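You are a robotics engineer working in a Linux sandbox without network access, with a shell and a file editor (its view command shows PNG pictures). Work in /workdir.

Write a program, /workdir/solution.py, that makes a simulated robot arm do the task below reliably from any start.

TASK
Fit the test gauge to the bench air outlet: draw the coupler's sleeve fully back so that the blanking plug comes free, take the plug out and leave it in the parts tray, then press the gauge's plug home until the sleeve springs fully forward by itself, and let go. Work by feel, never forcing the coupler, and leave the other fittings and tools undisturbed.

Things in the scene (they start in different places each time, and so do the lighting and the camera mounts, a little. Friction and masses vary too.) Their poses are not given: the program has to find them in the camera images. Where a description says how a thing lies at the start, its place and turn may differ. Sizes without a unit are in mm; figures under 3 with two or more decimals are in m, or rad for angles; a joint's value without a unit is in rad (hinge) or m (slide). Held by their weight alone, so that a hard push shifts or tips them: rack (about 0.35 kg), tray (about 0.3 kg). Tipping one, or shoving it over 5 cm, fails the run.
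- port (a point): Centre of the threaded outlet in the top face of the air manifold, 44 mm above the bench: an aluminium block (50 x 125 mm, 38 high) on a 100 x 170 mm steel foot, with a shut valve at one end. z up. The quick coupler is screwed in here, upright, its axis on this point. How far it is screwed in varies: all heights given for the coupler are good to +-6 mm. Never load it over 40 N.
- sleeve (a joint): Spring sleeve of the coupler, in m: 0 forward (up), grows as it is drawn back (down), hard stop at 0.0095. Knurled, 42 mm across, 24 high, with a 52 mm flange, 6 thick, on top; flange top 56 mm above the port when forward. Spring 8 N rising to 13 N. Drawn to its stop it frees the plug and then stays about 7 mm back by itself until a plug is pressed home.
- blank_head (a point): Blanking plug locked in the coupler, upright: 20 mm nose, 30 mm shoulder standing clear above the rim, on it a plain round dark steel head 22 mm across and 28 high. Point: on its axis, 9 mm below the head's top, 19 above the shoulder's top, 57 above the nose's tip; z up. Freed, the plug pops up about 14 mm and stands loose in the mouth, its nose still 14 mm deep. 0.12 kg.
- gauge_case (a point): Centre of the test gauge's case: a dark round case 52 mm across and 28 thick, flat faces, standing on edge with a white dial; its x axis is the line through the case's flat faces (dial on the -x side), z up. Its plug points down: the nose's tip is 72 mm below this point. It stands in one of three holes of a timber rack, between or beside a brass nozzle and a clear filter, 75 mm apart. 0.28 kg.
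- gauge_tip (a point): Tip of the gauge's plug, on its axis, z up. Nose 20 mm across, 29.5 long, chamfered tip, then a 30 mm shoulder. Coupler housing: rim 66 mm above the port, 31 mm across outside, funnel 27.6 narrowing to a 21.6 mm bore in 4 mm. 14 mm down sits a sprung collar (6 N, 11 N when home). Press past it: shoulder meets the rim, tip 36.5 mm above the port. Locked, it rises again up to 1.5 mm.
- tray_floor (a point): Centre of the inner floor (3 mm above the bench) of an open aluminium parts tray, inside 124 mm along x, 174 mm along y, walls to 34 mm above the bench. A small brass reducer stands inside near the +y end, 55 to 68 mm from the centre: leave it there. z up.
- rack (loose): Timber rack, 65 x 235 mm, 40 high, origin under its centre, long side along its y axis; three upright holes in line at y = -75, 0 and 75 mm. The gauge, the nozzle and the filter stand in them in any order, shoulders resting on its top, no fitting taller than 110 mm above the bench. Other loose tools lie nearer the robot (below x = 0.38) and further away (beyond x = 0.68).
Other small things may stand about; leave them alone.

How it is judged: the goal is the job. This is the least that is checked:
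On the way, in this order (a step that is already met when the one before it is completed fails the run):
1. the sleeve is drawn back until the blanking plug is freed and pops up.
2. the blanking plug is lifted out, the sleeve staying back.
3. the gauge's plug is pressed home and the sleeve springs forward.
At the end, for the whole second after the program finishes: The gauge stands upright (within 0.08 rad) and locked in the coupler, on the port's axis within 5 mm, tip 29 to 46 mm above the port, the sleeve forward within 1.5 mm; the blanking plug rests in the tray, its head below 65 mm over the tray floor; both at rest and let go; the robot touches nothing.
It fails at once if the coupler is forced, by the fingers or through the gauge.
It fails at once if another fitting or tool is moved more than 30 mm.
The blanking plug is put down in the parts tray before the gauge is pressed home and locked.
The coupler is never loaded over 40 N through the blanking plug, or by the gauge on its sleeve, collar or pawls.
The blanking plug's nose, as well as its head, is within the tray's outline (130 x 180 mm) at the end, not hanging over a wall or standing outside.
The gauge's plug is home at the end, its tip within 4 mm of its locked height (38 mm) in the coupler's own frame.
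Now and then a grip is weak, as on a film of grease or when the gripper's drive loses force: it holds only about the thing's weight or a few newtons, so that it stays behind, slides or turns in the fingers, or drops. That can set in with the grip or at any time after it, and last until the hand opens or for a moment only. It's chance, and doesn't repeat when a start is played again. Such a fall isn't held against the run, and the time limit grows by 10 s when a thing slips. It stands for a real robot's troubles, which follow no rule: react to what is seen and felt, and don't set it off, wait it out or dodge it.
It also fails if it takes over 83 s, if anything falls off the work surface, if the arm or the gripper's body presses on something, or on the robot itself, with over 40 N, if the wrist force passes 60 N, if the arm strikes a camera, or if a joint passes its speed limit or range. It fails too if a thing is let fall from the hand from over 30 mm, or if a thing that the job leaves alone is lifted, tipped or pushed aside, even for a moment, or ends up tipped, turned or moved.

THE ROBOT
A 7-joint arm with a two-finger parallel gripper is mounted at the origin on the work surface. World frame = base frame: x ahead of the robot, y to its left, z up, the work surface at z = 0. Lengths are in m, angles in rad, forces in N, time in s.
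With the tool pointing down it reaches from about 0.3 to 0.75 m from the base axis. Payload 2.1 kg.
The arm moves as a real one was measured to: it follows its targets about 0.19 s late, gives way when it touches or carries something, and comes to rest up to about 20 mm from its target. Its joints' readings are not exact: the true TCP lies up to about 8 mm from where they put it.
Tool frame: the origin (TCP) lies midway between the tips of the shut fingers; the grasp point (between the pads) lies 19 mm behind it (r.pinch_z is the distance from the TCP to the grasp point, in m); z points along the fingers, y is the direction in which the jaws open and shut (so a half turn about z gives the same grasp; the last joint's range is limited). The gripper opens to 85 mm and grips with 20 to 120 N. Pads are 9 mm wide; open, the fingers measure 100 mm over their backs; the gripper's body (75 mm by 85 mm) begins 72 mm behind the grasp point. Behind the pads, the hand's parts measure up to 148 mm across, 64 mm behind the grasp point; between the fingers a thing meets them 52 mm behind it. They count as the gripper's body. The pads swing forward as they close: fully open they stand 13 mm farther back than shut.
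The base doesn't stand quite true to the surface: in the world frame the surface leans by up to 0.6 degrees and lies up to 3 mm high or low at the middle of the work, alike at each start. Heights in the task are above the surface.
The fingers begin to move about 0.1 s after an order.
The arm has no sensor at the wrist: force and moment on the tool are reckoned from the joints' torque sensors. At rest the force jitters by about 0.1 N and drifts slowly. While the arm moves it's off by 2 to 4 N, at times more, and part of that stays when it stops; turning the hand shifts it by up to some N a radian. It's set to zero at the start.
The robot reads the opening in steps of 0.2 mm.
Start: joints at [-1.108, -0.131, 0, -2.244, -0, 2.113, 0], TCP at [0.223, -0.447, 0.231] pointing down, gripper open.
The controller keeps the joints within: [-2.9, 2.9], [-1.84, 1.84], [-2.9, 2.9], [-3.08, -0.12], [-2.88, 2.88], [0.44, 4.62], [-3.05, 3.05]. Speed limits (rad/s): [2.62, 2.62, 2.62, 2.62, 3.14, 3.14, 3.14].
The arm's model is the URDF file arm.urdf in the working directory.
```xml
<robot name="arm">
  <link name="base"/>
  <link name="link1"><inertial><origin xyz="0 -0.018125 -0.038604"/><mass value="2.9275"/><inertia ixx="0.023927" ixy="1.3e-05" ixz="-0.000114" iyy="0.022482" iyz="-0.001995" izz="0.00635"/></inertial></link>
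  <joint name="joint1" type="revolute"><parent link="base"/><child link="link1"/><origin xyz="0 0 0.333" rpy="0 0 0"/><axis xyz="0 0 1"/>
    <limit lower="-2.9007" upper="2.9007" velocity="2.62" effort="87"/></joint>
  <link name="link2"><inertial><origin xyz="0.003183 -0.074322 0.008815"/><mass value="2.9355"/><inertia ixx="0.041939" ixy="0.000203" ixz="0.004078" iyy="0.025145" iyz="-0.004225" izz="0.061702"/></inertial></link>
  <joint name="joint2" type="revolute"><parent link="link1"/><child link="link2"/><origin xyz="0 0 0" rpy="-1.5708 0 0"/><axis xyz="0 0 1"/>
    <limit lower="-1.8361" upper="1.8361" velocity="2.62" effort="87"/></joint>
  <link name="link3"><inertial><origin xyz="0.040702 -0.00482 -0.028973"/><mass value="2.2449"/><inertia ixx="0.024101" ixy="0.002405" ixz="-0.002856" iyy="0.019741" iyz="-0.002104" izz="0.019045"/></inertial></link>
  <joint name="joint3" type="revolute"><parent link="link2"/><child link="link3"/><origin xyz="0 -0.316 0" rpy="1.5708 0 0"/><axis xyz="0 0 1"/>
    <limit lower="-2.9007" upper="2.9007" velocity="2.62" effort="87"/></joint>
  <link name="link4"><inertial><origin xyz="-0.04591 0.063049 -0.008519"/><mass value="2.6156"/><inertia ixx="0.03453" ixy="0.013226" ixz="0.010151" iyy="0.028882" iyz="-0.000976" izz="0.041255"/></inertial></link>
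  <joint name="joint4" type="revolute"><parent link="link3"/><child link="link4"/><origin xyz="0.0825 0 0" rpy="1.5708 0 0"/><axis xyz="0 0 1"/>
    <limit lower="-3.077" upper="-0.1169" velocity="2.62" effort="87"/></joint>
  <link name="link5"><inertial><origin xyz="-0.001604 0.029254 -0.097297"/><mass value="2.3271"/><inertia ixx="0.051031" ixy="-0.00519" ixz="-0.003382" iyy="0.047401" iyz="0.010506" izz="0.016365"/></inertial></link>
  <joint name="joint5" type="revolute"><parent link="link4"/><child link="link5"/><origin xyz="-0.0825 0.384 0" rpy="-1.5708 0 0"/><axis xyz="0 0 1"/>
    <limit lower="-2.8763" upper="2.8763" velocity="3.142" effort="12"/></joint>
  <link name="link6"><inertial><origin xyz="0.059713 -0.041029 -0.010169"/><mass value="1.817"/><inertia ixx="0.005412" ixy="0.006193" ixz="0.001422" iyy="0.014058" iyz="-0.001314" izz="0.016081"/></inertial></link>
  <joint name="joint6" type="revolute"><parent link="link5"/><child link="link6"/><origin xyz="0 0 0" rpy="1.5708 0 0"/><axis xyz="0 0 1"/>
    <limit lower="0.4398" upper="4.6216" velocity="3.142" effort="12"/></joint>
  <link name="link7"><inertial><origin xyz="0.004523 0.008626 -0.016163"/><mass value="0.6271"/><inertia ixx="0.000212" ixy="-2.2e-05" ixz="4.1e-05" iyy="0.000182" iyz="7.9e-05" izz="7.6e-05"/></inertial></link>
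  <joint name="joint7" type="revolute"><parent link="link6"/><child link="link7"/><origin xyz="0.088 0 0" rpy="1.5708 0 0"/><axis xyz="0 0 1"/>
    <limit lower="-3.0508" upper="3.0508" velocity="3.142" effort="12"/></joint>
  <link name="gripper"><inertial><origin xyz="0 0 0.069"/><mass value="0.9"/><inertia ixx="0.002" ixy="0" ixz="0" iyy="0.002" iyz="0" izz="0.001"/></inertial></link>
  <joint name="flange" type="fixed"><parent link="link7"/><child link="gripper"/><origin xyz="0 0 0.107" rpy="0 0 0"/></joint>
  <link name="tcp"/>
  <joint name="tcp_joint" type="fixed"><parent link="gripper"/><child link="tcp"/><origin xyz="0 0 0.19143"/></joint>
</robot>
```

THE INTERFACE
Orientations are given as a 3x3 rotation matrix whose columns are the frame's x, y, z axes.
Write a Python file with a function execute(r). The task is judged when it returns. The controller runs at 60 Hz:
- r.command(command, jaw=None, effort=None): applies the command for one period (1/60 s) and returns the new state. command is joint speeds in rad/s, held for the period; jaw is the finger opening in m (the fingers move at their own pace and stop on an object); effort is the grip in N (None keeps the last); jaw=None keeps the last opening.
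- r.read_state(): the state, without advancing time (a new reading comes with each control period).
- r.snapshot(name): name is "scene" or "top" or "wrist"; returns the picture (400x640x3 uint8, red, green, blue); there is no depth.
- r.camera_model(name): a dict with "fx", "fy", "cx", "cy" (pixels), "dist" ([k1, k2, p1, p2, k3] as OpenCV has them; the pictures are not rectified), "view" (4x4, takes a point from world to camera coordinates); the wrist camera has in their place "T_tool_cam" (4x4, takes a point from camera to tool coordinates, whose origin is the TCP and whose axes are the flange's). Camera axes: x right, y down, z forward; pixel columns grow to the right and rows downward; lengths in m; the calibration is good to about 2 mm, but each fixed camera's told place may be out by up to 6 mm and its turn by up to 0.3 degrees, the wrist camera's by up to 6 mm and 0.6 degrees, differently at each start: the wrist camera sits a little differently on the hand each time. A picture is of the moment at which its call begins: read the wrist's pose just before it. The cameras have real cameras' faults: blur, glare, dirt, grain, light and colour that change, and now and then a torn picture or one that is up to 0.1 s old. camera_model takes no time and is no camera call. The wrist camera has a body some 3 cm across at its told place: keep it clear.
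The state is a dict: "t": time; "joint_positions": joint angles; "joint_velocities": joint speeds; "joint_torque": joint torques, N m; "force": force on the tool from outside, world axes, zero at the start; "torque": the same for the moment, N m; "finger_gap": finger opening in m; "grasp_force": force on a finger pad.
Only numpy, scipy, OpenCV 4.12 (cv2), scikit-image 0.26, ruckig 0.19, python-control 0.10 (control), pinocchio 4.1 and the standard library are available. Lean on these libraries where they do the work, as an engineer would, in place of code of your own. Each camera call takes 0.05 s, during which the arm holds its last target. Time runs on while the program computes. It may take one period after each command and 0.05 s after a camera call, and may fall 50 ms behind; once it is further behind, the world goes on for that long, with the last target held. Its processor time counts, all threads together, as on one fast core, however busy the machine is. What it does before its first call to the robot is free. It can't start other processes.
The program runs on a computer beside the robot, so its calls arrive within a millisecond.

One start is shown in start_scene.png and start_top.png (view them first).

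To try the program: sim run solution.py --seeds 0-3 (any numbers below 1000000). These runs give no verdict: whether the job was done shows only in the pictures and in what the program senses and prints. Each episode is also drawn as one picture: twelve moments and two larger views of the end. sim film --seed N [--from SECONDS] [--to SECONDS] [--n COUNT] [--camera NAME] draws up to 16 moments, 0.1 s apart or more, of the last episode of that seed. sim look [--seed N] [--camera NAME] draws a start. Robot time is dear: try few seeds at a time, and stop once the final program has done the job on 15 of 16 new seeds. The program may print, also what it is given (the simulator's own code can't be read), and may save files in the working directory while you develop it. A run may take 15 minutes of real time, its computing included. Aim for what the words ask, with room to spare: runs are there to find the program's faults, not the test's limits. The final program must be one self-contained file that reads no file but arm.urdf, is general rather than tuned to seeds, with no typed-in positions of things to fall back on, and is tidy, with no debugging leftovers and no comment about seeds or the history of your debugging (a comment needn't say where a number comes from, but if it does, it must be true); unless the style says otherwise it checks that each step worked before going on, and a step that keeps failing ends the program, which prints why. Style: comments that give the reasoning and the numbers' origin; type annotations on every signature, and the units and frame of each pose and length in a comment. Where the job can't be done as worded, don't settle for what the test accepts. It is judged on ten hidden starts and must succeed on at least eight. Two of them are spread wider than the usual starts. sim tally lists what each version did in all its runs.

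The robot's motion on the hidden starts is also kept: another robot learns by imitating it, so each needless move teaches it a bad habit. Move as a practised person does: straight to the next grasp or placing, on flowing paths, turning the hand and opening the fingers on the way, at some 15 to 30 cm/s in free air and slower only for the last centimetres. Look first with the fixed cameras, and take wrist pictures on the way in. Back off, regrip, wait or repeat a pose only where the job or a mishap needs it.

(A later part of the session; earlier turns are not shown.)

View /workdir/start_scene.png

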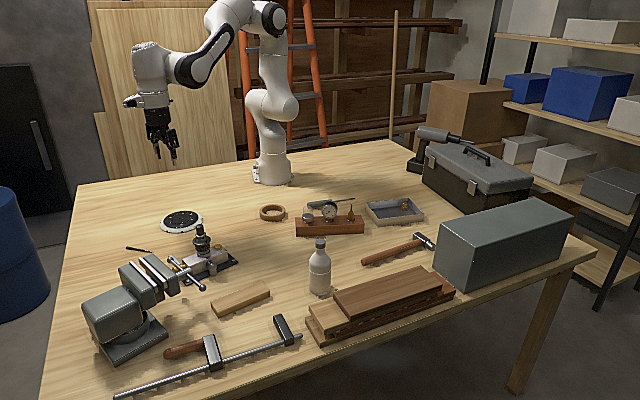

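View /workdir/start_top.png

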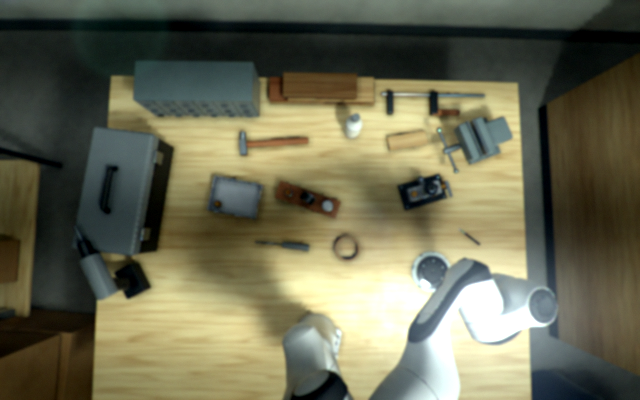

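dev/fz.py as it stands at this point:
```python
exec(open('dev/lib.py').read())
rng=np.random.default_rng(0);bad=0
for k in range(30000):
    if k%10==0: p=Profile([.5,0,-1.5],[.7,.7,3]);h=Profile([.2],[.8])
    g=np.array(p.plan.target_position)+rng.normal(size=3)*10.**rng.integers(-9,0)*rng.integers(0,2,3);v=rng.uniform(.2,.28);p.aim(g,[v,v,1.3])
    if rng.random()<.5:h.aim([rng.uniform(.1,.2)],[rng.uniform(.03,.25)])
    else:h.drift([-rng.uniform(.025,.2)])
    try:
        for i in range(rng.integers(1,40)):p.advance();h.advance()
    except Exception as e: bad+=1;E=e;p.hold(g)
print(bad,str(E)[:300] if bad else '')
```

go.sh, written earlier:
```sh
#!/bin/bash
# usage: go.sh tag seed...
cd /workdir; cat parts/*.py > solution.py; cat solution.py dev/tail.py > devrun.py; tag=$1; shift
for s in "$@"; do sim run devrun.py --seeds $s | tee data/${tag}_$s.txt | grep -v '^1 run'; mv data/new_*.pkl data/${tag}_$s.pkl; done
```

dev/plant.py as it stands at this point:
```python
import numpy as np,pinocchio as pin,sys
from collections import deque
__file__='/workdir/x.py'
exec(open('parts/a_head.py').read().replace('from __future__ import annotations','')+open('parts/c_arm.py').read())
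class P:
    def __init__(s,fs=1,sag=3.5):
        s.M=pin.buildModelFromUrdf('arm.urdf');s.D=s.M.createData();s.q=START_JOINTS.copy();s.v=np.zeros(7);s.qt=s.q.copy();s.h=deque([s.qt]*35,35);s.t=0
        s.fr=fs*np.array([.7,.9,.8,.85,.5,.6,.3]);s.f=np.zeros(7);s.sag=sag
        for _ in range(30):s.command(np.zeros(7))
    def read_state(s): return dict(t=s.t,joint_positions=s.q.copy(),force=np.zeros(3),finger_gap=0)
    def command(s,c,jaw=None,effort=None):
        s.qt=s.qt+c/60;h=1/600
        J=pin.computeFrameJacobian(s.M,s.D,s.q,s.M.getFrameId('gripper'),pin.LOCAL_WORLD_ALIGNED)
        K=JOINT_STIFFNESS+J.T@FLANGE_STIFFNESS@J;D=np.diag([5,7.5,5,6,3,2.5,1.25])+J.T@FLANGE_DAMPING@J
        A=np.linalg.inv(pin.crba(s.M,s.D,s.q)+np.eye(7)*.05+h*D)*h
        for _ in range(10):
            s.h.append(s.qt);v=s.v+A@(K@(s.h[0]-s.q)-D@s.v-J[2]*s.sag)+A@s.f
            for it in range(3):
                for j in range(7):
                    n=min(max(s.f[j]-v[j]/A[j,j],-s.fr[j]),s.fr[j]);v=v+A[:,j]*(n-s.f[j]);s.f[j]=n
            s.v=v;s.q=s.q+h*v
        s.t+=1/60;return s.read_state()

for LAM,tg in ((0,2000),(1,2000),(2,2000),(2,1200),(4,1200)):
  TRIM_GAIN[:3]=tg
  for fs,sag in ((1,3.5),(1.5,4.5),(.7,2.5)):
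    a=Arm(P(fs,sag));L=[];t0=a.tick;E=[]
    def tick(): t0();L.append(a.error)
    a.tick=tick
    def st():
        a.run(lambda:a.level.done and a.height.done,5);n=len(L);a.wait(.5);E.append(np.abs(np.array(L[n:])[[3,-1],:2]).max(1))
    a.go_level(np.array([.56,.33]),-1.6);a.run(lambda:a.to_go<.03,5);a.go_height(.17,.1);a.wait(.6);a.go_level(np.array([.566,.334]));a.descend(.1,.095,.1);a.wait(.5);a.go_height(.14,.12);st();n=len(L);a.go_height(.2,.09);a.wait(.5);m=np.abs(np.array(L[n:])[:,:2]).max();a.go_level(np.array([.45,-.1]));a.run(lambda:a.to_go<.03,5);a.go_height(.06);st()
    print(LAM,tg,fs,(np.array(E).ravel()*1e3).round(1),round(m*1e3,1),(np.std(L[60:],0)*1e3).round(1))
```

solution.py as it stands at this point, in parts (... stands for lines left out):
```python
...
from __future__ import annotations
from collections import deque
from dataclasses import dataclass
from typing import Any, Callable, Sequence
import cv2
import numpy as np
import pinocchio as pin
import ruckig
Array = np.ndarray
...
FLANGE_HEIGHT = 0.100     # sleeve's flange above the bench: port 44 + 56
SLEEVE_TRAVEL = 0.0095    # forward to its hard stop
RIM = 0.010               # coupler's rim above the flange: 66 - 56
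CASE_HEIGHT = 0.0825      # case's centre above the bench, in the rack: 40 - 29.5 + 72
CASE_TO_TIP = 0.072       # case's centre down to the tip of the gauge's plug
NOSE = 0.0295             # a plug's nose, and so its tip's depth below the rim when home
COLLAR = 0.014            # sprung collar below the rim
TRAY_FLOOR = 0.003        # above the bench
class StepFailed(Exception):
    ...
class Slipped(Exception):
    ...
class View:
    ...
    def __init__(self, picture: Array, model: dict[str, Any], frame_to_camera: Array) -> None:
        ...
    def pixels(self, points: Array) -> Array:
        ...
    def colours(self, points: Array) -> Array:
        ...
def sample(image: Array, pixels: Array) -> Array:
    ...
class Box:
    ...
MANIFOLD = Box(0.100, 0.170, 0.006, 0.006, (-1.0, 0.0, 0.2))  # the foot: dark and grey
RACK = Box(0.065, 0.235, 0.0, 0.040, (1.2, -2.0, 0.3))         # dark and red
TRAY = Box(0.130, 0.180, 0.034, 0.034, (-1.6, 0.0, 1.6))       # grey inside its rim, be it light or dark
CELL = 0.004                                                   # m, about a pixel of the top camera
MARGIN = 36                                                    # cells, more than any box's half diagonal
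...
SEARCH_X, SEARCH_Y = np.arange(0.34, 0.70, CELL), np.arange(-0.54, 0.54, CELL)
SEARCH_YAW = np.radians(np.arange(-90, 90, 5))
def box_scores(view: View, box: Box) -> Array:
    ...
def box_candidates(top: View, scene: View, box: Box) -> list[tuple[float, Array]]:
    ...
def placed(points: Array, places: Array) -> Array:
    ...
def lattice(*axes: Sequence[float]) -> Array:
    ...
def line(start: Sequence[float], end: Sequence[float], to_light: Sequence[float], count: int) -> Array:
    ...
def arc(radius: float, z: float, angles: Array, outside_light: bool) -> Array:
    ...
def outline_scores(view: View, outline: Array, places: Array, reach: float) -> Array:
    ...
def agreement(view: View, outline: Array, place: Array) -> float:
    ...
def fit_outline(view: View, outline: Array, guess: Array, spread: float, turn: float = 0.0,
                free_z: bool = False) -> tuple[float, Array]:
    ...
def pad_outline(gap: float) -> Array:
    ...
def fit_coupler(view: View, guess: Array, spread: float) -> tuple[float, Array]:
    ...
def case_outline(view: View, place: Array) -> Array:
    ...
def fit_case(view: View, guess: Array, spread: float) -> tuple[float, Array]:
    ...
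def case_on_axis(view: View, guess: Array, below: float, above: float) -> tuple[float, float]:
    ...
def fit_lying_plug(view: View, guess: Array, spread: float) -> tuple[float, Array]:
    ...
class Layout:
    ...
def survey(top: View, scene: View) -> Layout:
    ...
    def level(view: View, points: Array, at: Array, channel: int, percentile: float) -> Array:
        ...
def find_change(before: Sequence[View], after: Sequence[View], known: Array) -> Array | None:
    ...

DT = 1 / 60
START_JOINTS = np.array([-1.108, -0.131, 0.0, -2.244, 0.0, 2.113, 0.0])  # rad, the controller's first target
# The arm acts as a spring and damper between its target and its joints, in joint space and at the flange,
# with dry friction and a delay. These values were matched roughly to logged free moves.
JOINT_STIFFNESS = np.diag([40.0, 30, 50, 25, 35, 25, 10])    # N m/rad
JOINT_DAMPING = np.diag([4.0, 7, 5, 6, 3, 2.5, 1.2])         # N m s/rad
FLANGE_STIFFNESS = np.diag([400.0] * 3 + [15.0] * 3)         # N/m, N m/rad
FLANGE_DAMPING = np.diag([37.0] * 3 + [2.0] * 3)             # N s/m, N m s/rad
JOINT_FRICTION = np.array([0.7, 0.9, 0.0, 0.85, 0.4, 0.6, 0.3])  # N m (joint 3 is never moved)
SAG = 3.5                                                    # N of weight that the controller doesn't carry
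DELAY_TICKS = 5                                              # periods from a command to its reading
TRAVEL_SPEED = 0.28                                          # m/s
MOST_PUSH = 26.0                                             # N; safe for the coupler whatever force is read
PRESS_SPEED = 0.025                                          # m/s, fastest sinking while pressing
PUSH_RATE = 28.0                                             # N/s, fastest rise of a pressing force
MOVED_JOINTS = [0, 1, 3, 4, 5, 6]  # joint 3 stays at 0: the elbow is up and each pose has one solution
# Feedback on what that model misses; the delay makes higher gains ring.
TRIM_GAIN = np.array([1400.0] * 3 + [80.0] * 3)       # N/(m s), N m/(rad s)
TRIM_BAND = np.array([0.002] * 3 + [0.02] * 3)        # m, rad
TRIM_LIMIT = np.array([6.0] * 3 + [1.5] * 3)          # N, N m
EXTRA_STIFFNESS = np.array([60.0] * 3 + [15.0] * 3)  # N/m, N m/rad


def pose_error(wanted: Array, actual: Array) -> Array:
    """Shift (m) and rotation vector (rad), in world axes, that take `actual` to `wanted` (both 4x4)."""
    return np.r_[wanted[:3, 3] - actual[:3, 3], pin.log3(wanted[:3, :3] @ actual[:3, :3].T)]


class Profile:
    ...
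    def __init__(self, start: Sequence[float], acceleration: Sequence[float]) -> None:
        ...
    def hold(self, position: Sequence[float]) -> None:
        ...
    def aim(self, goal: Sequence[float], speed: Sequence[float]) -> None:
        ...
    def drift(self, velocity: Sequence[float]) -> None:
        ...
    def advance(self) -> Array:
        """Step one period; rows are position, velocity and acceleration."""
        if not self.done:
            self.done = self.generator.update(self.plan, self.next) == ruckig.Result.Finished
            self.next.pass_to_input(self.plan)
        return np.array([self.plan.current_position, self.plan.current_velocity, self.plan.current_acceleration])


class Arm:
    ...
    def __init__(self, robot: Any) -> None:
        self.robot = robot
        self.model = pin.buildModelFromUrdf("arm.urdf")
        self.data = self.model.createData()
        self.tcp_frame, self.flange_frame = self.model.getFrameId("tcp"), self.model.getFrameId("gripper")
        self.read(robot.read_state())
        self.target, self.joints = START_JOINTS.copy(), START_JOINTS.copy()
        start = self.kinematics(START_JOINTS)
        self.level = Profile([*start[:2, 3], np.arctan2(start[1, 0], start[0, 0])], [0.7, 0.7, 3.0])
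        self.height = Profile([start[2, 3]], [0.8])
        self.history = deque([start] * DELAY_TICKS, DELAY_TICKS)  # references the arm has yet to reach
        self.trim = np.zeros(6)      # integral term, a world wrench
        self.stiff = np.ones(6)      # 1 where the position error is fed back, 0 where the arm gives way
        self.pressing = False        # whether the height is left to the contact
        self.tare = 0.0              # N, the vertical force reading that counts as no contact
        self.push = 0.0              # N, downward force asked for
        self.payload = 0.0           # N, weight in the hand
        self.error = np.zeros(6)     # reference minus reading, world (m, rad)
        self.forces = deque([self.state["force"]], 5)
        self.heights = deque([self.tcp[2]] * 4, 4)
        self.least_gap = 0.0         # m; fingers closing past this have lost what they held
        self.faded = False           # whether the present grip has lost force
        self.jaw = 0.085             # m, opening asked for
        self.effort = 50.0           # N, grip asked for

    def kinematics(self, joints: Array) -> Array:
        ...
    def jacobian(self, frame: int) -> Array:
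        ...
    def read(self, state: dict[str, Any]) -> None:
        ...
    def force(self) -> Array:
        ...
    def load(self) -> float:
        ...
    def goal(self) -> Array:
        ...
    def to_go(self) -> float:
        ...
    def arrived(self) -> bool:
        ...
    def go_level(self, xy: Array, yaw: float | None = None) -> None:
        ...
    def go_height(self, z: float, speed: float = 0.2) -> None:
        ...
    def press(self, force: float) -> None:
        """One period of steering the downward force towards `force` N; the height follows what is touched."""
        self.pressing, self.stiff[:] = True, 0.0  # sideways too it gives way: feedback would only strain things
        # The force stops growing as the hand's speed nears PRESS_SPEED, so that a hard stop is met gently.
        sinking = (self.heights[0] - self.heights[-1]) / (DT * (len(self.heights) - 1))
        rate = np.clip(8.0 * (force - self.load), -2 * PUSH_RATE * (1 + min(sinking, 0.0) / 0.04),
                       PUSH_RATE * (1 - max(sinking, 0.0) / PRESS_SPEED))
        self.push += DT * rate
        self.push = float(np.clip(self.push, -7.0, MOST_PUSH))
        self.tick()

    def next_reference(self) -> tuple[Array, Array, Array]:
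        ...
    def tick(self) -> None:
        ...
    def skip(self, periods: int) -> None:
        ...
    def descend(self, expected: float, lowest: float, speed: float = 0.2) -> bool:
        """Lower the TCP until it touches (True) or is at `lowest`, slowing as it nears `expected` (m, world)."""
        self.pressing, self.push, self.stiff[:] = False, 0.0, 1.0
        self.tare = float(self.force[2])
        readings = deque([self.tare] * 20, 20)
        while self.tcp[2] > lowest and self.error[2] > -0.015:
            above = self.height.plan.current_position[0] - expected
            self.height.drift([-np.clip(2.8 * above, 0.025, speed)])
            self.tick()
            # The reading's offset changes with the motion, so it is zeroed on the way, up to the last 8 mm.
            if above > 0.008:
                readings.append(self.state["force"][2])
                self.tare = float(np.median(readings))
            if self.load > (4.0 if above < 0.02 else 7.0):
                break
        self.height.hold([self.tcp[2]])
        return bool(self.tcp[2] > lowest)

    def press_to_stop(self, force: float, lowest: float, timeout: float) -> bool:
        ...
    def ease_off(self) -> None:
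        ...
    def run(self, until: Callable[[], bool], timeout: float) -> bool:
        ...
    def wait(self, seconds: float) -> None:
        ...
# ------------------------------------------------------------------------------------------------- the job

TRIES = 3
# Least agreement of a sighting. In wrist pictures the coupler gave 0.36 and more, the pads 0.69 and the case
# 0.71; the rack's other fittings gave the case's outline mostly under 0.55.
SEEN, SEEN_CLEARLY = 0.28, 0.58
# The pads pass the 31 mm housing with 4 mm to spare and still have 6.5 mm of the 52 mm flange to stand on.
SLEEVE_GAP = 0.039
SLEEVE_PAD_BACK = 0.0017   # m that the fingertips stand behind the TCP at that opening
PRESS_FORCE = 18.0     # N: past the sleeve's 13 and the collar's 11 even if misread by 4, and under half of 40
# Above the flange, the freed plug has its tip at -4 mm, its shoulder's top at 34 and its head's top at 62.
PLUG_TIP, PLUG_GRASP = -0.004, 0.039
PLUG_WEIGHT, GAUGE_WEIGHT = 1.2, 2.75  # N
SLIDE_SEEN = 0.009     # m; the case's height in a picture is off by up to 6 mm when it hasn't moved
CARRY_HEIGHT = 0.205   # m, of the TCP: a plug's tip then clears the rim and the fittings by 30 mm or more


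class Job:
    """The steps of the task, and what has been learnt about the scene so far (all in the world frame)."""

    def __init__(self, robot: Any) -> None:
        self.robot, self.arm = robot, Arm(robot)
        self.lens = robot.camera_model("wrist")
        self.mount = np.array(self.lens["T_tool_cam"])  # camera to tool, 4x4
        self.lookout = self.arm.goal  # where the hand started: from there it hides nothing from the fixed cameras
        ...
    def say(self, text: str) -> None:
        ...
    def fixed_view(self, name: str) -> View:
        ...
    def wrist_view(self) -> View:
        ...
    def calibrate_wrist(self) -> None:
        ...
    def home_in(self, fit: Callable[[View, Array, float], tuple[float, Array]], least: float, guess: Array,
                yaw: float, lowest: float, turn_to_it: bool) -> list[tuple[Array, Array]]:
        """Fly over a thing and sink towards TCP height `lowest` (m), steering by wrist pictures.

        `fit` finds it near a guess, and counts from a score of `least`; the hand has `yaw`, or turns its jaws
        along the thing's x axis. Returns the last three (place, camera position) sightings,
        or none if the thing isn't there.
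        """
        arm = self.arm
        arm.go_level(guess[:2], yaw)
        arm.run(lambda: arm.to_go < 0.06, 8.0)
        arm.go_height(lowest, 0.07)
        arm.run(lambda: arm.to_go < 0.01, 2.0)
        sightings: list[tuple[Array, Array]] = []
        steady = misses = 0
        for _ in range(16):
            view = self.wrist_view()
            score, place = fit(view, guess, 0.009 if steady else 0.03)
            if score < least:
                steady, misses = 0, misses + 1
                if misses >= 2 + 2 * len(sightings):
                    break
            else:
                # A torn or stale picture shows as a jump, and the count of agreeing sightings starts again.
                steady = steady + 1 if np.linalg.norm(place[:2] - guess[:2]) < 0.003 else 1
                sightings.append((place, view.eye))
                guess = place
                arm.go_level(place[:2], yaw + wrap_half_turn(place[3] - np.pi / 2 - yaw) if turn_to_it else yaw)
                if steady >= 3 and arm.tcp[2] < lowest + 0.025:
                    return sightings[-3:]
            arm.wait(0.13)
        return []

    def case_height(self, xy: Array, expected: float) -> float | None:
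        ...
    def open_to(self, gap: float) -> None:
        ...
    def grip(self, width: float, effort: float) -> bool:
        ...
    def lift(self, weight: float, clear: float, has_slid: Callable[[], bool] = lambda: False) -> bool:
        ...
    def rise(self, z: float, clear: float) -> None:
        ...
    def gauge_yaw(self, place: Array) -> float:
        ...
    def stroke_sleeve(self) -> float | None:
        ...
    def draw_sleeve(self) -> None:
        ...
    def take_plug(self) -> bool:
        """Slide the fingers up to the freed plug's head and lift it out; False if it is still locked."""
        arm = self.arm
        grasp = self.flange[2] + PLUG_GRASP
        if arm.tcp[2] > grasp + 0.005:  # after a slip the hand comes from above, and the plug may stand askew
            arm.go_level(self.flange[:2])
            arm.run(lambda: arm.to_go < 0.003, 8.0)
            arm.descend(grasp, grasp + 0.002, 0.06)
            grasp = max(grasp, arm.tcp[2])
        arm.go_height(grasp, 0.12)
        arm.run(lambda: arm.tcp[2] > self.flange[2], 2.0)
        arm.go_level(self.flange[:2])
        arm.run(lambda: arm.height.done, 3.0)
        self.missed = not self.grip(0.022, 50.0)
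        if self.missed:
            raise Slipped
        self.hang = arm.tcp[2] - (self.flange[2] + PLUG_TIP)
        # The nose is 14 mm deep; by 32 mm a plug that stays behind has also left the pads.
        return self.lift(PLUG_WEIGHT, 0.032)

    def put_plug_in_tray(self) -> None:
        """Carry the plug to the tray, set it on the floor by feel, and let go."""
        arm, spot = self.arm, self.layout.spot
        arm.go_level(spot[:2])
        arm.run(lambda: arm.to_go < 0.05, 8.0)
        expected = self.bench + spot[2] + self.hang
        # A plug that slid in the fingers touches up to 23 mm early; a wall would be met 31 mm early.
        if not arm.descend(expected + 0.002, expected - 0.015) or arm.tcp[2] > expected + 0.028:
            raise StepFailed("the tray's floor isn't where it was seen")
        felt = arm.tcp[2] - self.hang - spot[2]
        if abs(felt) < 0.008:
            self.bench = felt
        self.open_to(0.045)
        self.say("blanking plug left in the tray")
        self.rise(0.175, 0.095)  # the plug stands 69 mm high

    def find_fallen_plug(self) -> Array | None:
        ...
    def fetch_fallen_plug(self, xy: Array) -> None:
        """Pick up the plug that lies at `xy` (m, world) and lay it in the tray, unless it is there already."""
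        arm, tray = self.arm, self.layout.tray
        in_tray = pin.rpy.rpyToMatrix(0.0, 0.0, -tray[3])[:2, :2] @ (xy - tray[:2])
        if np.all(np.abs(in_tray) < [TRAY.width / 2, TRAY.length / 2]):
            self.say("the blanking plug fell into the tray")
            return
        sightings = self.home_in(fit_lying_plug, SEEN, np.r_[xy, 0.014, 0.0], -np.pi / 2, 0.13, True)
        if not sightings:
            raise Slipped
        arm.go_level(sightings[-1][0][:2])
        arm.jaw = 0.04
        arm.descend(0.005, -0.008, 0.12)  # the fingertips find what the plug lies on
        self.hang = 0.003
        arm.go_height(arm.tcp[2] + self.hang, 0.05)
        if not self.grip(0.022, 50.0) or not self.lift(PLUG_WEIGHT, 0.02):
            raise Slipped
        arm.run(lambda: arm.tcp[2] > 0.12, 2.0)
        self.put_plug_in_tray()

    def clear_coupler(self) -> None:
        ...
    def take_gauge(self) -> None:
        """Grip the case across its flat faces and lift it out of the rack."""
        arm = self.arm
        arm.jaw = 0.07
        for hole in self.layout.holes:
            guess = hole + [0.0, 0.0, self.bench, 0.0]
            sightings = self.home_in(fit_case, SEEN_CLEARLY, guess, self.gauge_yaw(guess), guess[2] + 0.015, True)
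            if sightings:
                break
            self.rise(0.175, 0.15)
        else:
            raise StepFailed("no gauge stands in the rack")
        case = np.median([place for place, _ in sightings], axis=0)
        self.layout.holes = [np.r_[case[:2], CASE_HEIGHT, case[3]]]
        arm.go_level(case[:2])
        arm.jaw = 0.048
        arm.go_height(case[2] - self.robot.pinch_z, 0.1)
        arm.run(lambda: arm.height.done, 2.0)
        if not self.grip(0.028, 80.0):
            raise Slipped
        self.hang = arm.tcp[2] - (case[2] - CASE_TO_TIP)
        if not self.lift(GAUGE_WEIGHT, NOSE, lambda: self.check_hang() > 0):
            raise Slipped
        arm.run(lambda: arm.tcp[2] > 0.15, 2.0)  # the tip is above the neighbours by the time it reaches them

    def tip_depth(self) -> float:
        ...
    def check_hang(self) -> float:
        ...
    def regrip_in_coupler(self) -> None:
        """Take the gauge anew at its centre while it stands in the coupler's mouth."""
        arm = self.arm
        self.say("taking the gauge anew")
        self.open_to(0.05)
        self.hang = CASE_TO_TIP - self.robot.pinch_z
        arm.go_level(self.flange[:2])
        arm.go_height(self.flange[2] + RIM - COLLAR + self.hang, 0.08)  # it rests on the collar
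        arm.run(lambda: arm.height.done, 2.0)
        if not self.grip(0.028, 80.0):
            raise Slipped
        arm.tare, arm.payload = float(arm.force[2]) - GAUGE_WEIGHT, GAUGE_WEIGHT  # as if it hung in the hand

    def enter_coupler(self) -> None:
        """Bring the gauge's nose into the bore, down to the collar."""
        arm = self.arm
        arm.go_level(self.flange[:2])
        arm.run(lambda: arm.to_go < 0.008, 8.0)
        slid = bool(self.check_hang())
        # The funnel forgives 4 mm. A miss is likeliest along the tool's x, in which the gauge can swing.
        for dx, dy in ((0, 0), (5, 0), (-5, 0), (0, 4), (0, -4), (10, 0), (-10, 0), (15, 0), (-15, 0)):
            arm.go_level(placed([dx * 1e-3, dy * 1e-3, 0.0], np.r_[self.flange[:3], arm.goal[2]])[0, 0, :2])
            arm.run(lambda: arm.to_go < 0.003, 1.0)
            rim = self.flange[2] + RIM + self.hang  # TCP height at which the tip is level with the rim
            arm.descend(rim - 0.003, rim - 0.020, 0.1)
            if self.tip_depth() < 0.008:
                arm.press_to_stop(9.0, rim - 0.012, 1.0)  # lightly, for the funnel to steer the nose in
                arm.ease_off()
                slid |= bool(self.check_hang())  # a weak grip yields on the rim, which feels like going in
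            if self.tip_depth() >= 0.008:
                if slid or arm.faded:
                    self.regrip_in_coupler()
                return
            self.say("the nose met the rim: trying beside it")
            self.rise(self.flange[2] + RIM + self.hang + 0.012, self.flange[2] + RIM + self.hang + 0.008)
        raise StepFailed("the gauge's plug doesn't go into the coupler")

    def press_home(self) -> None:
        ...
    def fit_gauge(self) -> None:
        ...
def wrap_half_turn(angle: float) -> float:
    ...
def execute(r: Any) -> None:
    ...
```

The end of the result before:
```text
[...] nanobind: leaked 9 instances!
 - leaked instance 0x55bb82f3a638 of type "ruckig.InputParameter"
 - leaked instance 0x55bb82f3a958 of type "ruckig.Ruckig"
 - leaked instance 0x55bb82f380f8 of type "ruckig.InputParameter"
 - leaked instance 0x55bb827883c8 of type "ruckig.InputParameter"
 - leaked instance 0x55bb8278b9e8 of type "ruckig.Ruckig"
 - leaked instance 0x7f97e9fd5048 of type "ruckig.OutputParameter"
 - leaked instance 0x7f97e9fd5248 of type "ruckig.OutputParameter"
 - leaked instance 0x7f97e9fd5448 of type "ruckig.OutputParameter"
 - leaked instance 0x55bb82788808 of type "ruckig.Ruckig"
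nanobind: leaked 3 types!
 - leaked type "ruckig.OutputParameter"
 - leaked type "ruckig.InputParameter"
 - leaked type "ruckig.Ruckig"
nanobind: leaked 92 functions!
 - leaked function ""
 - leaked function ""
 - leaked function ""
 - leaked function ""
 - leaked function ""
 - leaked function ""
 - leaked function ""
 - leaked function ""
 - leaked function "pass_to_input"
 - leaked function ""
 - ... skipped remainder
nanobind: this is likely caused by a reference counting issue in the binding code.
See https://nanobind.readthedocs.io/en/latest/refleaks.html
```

```bash
cd /workdir; python - <<'E'
def rep(s,a,b):
    assert a in s,a
    return s.replace(a,b)
s=open('parts/c_arm.py').read()
s=rep(s,'''            self.next.pass_to_input(self.plan)
''','''            self.next.pass_to_input(self.plan)
            if self.done and self.plan.control_interface == ruckig.ControlInterface.Position:
                self.hold(self.plan.target_position)  # rounding left in the speed can fail ruckig's next plan
''')
s=rep(s,'''        self.push += DT * rate
        self.push = float(np.clip(self.push, -7.0, MOST_PUSH))''','''        self.push = float(np.clip(self.push + DT * rate, -MOST_PULL, MOST_PUSH))''')
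s=rep(s,"MOST_PUSH = 26.0                                             # N; safe for the coupler whatever force is read","MOST_PUSH, MOST_PULL = 26.0, 7.0                             # N; under the coupler's 40 whatever force is read")
s=rep(s,"JOINT_FRICTION = np.array([0.7, 0.9, 0.0, 0.85, 0.4, 0.6, 0.3])  #","JOINT_FRICTION = np.r_[0.7, 0.9, 0.0, 0.85, 0.4, 0.6, 0.3]   #")
s=rep(s,"[15.0] * 3)  # N/m, N m/rad\n\n","[15.0] * 3)   # N/m, N m/rad\n\n")
s=rep(s,'''        self.forces = deque([self.state["force"]], 5)
        self.heights = deque([self.tcp[2]] * 4, 4)''','''        self.forces = deque([self.state["force"]], 5)  # latest readings, N, world
        self.heights = deque([self.tcp[2]] * 4, 4)     # latest TCP heights, m, world''')
s=rep(s,"        while self.tcp[2] > lowest and","        # Lagging the reference by 15 mm also means a touch, should the force reading miss it.\n        while self.tcp[2] > lowest and")
s=rep(s,"            if self.load > (4.0 if","            # Moving, the reading is off by up to 4 N, more at speed.\n            if self.load > (4.0 if")
open('parts/c_arm.py','w').write("\n"+s)
s=open('parts/d_task.py').read()
s=rep(s,"if slid or arm.faded:",'if slid or arm.state["grasp_force"] < 0.6 * GAUGE_GRIP:')
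s=s.replace("self.grip(0.028, 80.0)","self.grip(CASE_WIDTH, GAUGE_GRIP)").replace("self.grip(0.022, 50.0)","self.grip(HEAD_WIDTH, PLUG_GRIP)")
a=s.index("SLEEVE_GAP = ");b=s.index("\n\nclass Job")
s=s[:a]+'''SLEEVE_GAP = 0.039
SLEEVE_PAD_BACK = 0.0017               # m that the fingertips stand behind the TCP at that opening
PRESS_FORCE = 18.0                     # N: past the sleeve's 13 even if misread by 4, and under half of 40
# Above the flange, the freed plug has its tip at -4 mm, its shoulder's top at 34 and its head's top at 62,
# so fingertips at 39 mm hold 23 mm of the head.
PLUG_TIP, PLUG_GRASP = -0.004, 0.039
HEAD_WIDTH, CASE_WIDTH = 0.022, 0.028  # m, between the pads
PLUG_WEIGHT, GAUGE_WEIGHT = 1.2, 2.75  # N
PLUG_GRIP, GAUGE_GRIP = 50.0, 80.0     # N; the gauge's grip also carries the pressing force
SLIDE_SEEN = 0.009                     # m; unmoved, the case's height in a picture was off by up to 6 mm
CARRY_HEIGHT = 0.205                   # m, world, of the TCP: a held tip clears rim and fittings by 30 mm
'''+s[b:]
s=rep(s,"    def say(","    def say(")
s=rep(s,'''        along the thing's x axis. Returns the last three (place, camera position) sightings,
        or none''','''        along the thing's x axis. Returns the last three sightings (world place, camera position),
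        or none''')
s=rep(s,"        self.rise(0.175, 0.095)  # the plug stands 69 mm high","        self.rise(0.175, 0.095)  # past the standing plug (69 mm), and on over the coupler's rim and the rack")
open('parts/d_task.py','w').write(s)
E
python dev/fz.py 2>&1 | head -3
python - <<'E'
import pickle,glob,numpy as np
out=[]
for n in sorted(glob.glob('data/[bc]_*.pkl')):
    L=pickle.load(open(n,'rb'))['log'];z=np.array([l['tcp'][2] for l in L]);ld=np.array([l['load'] for l in L]);gf=np.array([l['grasp_force'] for l in L]);gap=np.array([l['finger_gap'] for l in L])
    if gf.max()<40: continue
    i=np.argmax(gf>1);a=ld[i-35:i].max();m=(gap<.023)&(z<.12)&(gf>10);b=ld[m&(z>z[m].min()+.002)].max();out.append((round(a,1),round(b,1)))
print(np.array(out).T)
E
cat parts/*.py | grep -v "#DEV" > solution.py; awk 'length>120' solution.py; python -m pyflakes solution.py 2>/dev/null; grep -n -i "seed\|debug" solution.py; time sim run solution.py --seeds 200-203
```

```text
0 
nanobind: leaked 6 instances!
 - leaked instance 0x556fa00df918 of type "ruckig.Ruckig"
[[0.7 0.9 0.9 0.6 2.1 2.5 1.  1.3 2.2 1.5 0.8 1.4 1.9 1.9 1.6 0.7 0.4]
 [1.2 1.4 1.7 0.9 1.1 1.5 1.3 0.9 1.1 1.7 1.4 1.8 2.1 1.8 0.8 1.3 0.6]]
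seed 200: ran (22.92 s, 0.53 s of it while the program computed)
  peaks (forces smoothed over 0.04 s; joint_speed as a share of its limit): {'wrist_N': 21.35, 'joint_speed': 0.38}
  printed:
      5.7 s  sleeve drawn back 9.9 mm
     10.3 s  blanking plug left in the tray
     21.6 s  gauge locked in the coupler
seed 201: ran (24.17 s, 0.4 s of it while the program computed)
  peaks (forces smoothed over 0.04 s; joint_speed as a share of its limit): {'wrist_N': 21.16, 'joint_speed': 0.4}
  printed:
      6.3 s  sleeve drawn back 10.2 mm
     12.2 s  blanking plug left in the tray
     22.8 s  gauge locked in the coupler
seed 202: ran (23.17 s, 0.33 s of it while the program computed)
  peaks (forces smoothed over 0.04 s; joint_speed as a share of its limit): {'wrist_N': 20.75, 'joint_speed': 0.41}
  printed:
      5.3 s  sleeve drawn back 9.8 mm
     11.3 s  blanking plug left in the tray
     21.8 s  gauge locked in the coupler
seed 203: ran (23.77 s, 0.53 s of it while the program computed)
  peaks (forces smoothed over 0.04 s; joint_speed as a share of its limit): {'wrist_N': 18.73, 'joint_speed': 0.33}
  printed:
      5.7 s  sleeve drawn back 9.9 mm
     11.8 s  blanking plug left in the tray
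     22.4 s  gauge locked in the coupler
seed 200 drawn, picture: /workdir/pics/film_73_200.png
seed 201 drawn, picture: /workdir/pics/film_73_201.png
seed 202 drawn, picture: /workdir/pics/film_73_202.png
seed 203 drawn, picture: /workdir/pics/film_73_203.png
4 run

real	1m48.774s
user	0m0.028s
sys	0m0.012s
```

```bash
cd /workdir; sim run solution.py --seeds 204-209 | grep -v "printed\|drawn,"; sim run solution.py --seeds 210-215 | grep -v "printed\|drawn,"; python - <<'E'
import cv2,glob,numpy as np
T=[]
for s in range(200,216):
    im=cv2.imread(sorted(glob.glob(f'pics/film_*_{s}.png'))[-1]);a=im[675+130:675+340,220:440];b=im[675+130:675+310,700:1120]
    t=np.hstack([cv2.resize(a,(283,270)),cv2.resize(b,(630,270),interpolation=cv2.INTER_CUBIC)]);cv2.putText(t,str(s),(5,20),0,.7,(0,255,0),2);T.append(t)
for k in (0,1): cv2.imwrite(f'o{k}.png',np.vstack([np.hstack(T[i:i+2]) for i in range(8*k,8*k+8,2)]))
E
```

View /workdir/o0.png

View /workdir/o1.png

```text
seed 204: ran (27.16 s, 0.46 s of it while the program computed)
  peaks (forces smoothed over 0.04 s; joint_speed as a share of its limit): {'wrist_N': 19.91, 'joint_speed': 0.34}
      7.5 s  sleeve drawn back 10.1 mm
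     14.5 s  blanking plug left in the tray
     25.8 s  gauge locked in the coupler
seed 205: ran (24.99 s, 0.49 s of it while the program computed)
  peaks (forces smoothed over 0.04 s; joint_speed as a share of its limit): {'wrist_N': 21.08, 'joint_speed': 0.33}
      7.1 s  sleeve drawn back 10.1 mm
     12.0 s  blanking plug left in the tray
     23.6 s  gauge locked in the coupler
seed 206: ran (25.79 s, 0.42 s of it while the program computed)
  peaks (forces smoothed over 0.04 s; joint_speed as a share of its limit): {'wrist_N': 21.21, 'joint_speed': 0.31}
      7.3 s  sleeve drawn back 10.0 mm
     13.7 s  blanking plug left in the tray
     24.4 s  gauge locked in the coupler
seed 207: ran (24.08 s, 0.48 s of it while the program computed)
  peaks (forces smoothed over 0.04 s; joint_speed as a share of its limit): {'wrist_N': 19.5, 'joint_speed': 0.28}
      6.8 s  sleeve drawn back 9.8 mm
     11.5 s  blanking plug left in the tray
     22.7 s  gauge locked in the coupler
seed 208: ran (23.35 s, 0.22 s of it while the program computed)
  peaks (forces smoothed over 0.04 s; joint_speed as a share of its limit): {'wrist_N': 21.33, 'joint_speed': 0.49}
      5.2 s  sleeve drawn back 9.9 mm
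     11.4 s  blanking plug left in the tray
     22.0 s  gauge locked in the coupler
seed 209: ran (25.87 s, 0.23 s of it while the program computed)
  peaks (forces smoothed over 0.04 s; joint_speed as a share of its limit): {'wrist_N': 20.71, 'joint_speed': 0.24}
      6.3 s  sleeve drawn back 9.8 mm
     10.9 s  blanking plug left in the tray
     15.9 s  the gauge slipped
     24.5 s  gauge locked in the coupler
6 run
seed 210: ran (24.15 s, 0.45 s of it while the program computed)
  peaks (forces smoothed over 0.04 s; joint_speed as a share of its limit): {'wrist_N': 19.5, 'joint_speed': 0.34}
      7.2 s  sleeve drawn back 9.9 mm
     12.6 s  blanking plug left in the tray
     22.8 s  gauge locked in the coupler
seed 211: ran (26.73 s, 0.45 s of it while the program computed)
  peaks (forces smoothed over 0.04 s; joint_speed as a share of its limit): {'wrist_N': 21.33, 'joint_speed': 0.35}
      5.3 s  sleeve drawn back 10.0 mm
     10.4 s  blanking plug left in the tray
     14.9 s  the gauge slipped
     25.4 s  gauge locked in the coupler
seed 212: ran (23.31 s, 0.51 s of it while the program computed)
  peaks (forces smoothed over 0.04 s; joint_speed as a share of its limit): {'wrist_N': 21.34, 'joint_speed': 0.22}
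      5.7 s  sleeve drawn back 10.1 mm
     11.7 s  blanking plug left in the tray
     22.0 s  gauge locked in the coupler
seed 213: ran (24.3 s, 0.25 s of it while the program computed)
  peaks (forces smoothed over 0.04 s; joint_speed as a share of its limit): {'wrist_N': 20.26, 'joint_speed': 0.47}
      7.1 s  sleeve drawn back 10.3 mm
     12.1 s  blanking plug left in the tray
     22.9 s  gauge locked in the coupler
seed 214: ran (23.9 s, 0.2 s of it while the program computed)
  peaks (forces smoothed over 0.04 s; joint_speed as a share of its limit): {'wrist_N': 17.14, 'joint_speed': 0.25}
      5.8 s  sleeve drawn back 9.7 mm
     10.8 s  blanking plug left in the tray
     22.6 s  gauge locked in the coupler
seed 215: ran (23.37 s, 0.07 s of it while the program computed)
  peaks (forces smoothed over 0.04 s; joint_speed as a share of its limit): {'wrist_N': 19.82, 'joint_speed': 0.28}
      5.1 s  sleeve drawn back 10.1 mm
      9.9 s  blanking plug left in the tray
     22.0 s  gauge locked in the coupler
6 run
```

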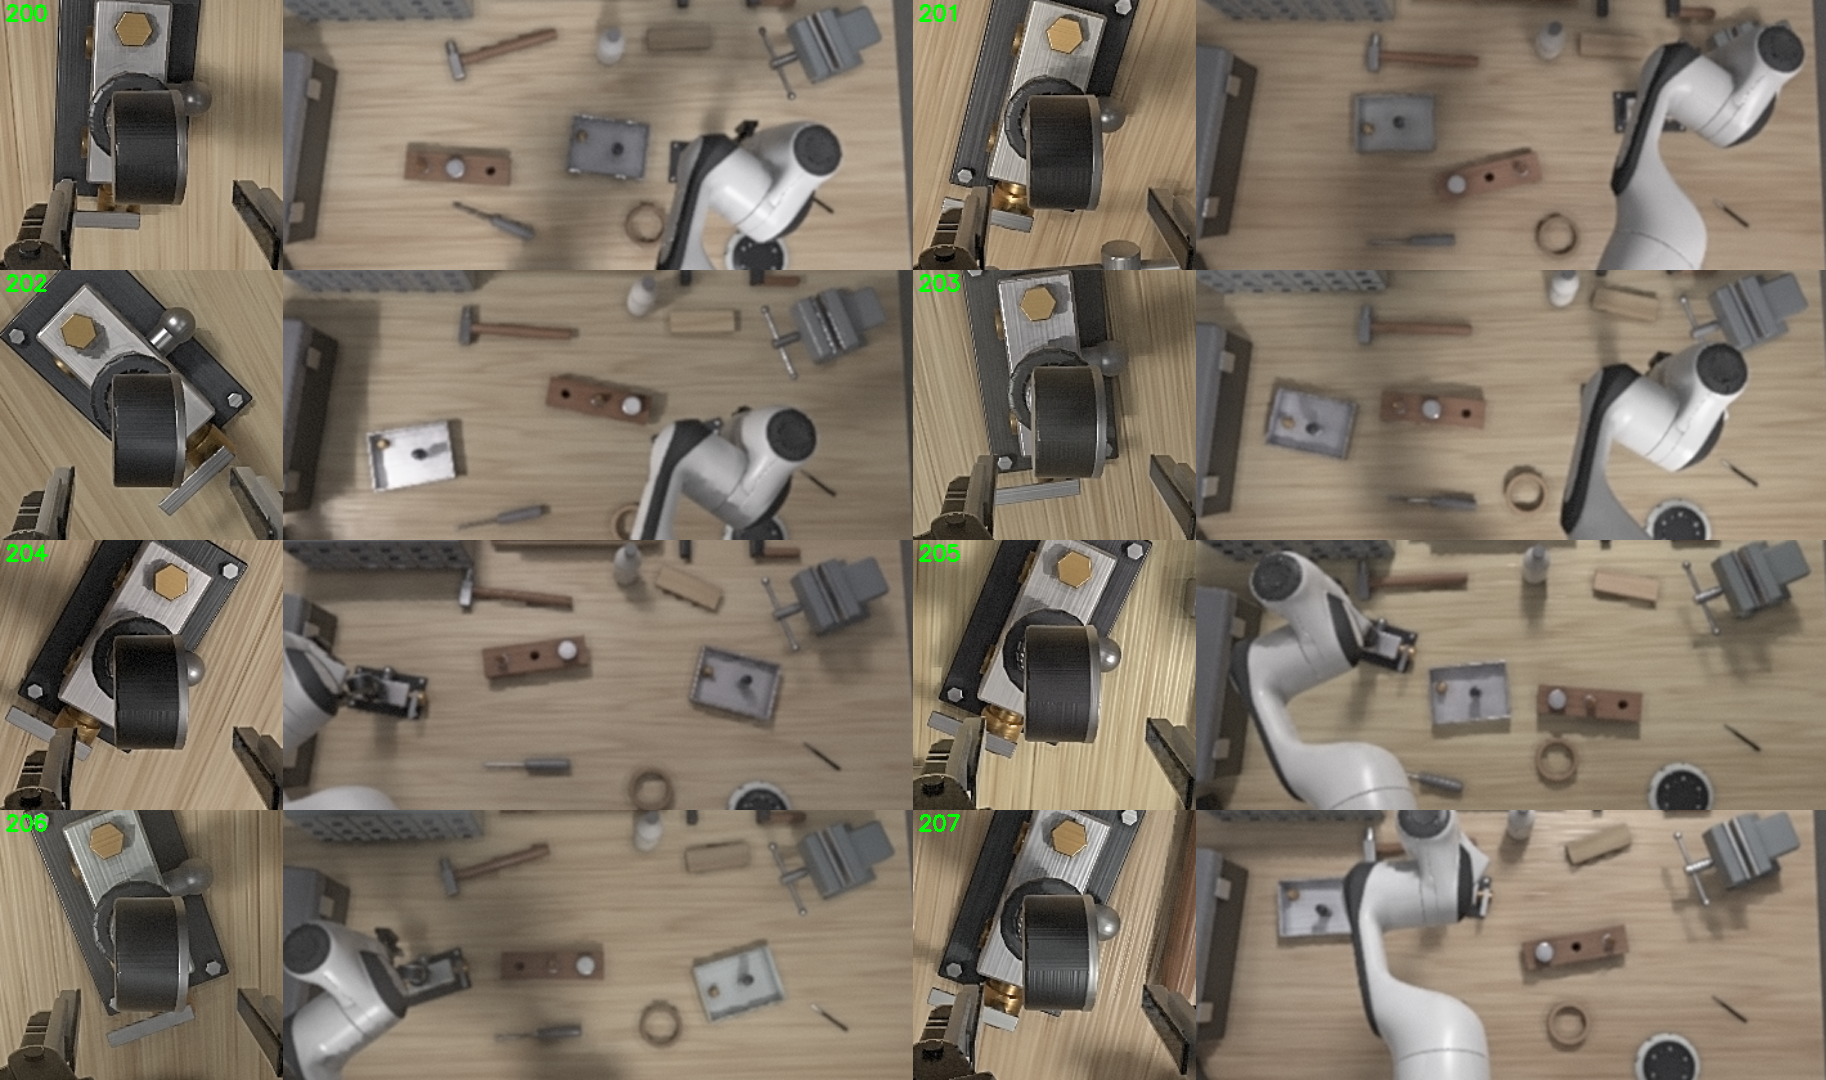

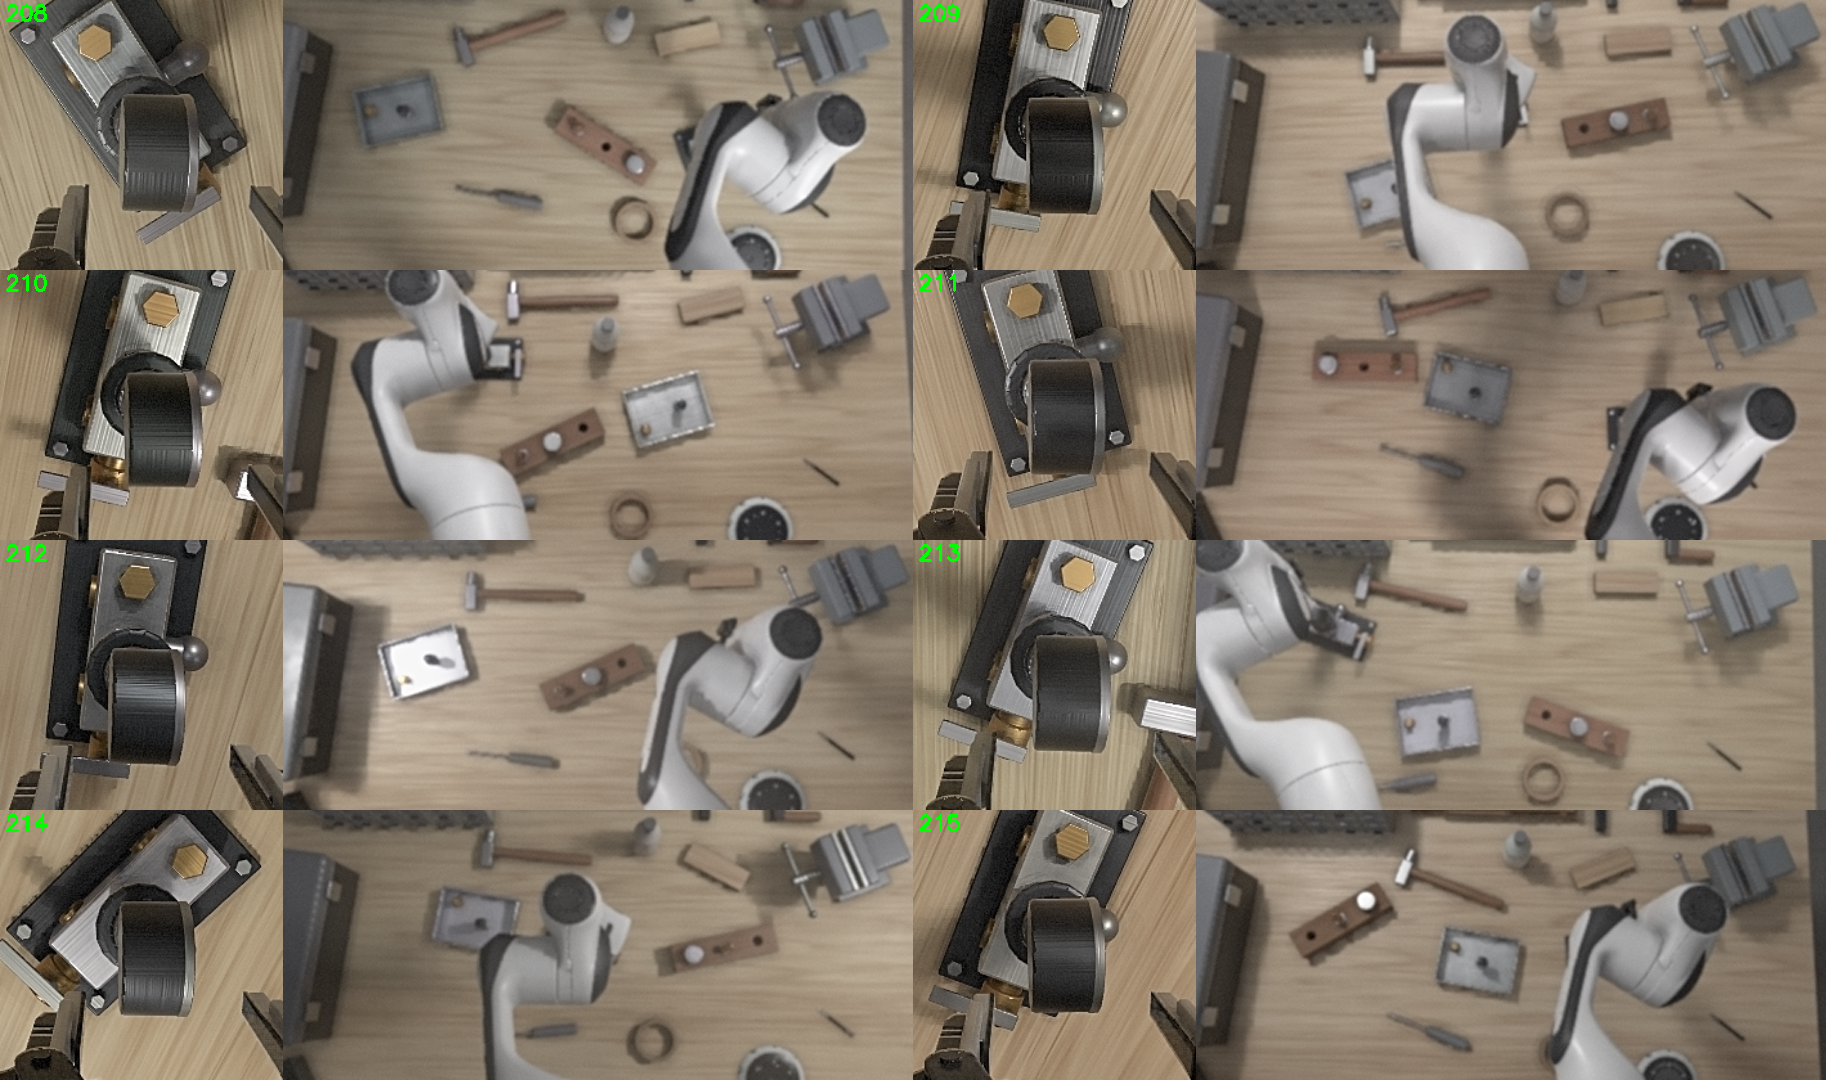

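```bash
cd /workdir; rm -f devrun.py o0.png o1.png s0.png s1.png; mv parts go.sh data dev/; sim tally | tail -8; python -c "import ast;ast.parse(open('solution.py').read())"; grep -n "open(\|DEV" solution.py; wc -l solution.py; ls
```

```text
version 14, devrun.py: 1 runs, on seeds 114; peak wrist force 36 N, highest fall 0 mm, largest shift of a thing to be left alone 0 mm
version 15, devrun.py: 1 runs, on seeds 114; peak wrist force 22 N, highest fall 0 mm, largest shift of a thing to be left alone 0 mm
version 16, devrun.py: 5 runs, on seeds 1,104,113-115; peak wrist force 20 N, highest fall 0 mm, largest shift of a thing to be left alone 0 mm
version 17, devrun.py: 1 runs, on seeds 114; peak wrist force 20 N, highest fall 0 mm, largest shift of a thing to be left alone 0 mm
version 18, devrun.py: 1 runs, on seeds 114; peak wrist force 22 N, highest fall 0 mm, largest shift of a thing to be left alone 0 mm
version 19, devrun.py: 1 runs, on seeds 114; peak wrist force 20 N, highest fall 0 mm, largest shift of a thing to be left alone 0 mm
version 20, devrun.py: 1 runs, on seeds 114; peak wrist force 20 N, highest fall 0 mm, largest shift of a thing to be left alone 0 mm
version 21, solution.py as it stands: 16 runs, on seeds 200-215; peak wrist force 21 N, highest fall 0 mm, largest shift of a thing to be left alone 1 mm
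1062 solution.py
arm.urdf
dev
pics
solution.py
start_scene.png
start_top.png
```

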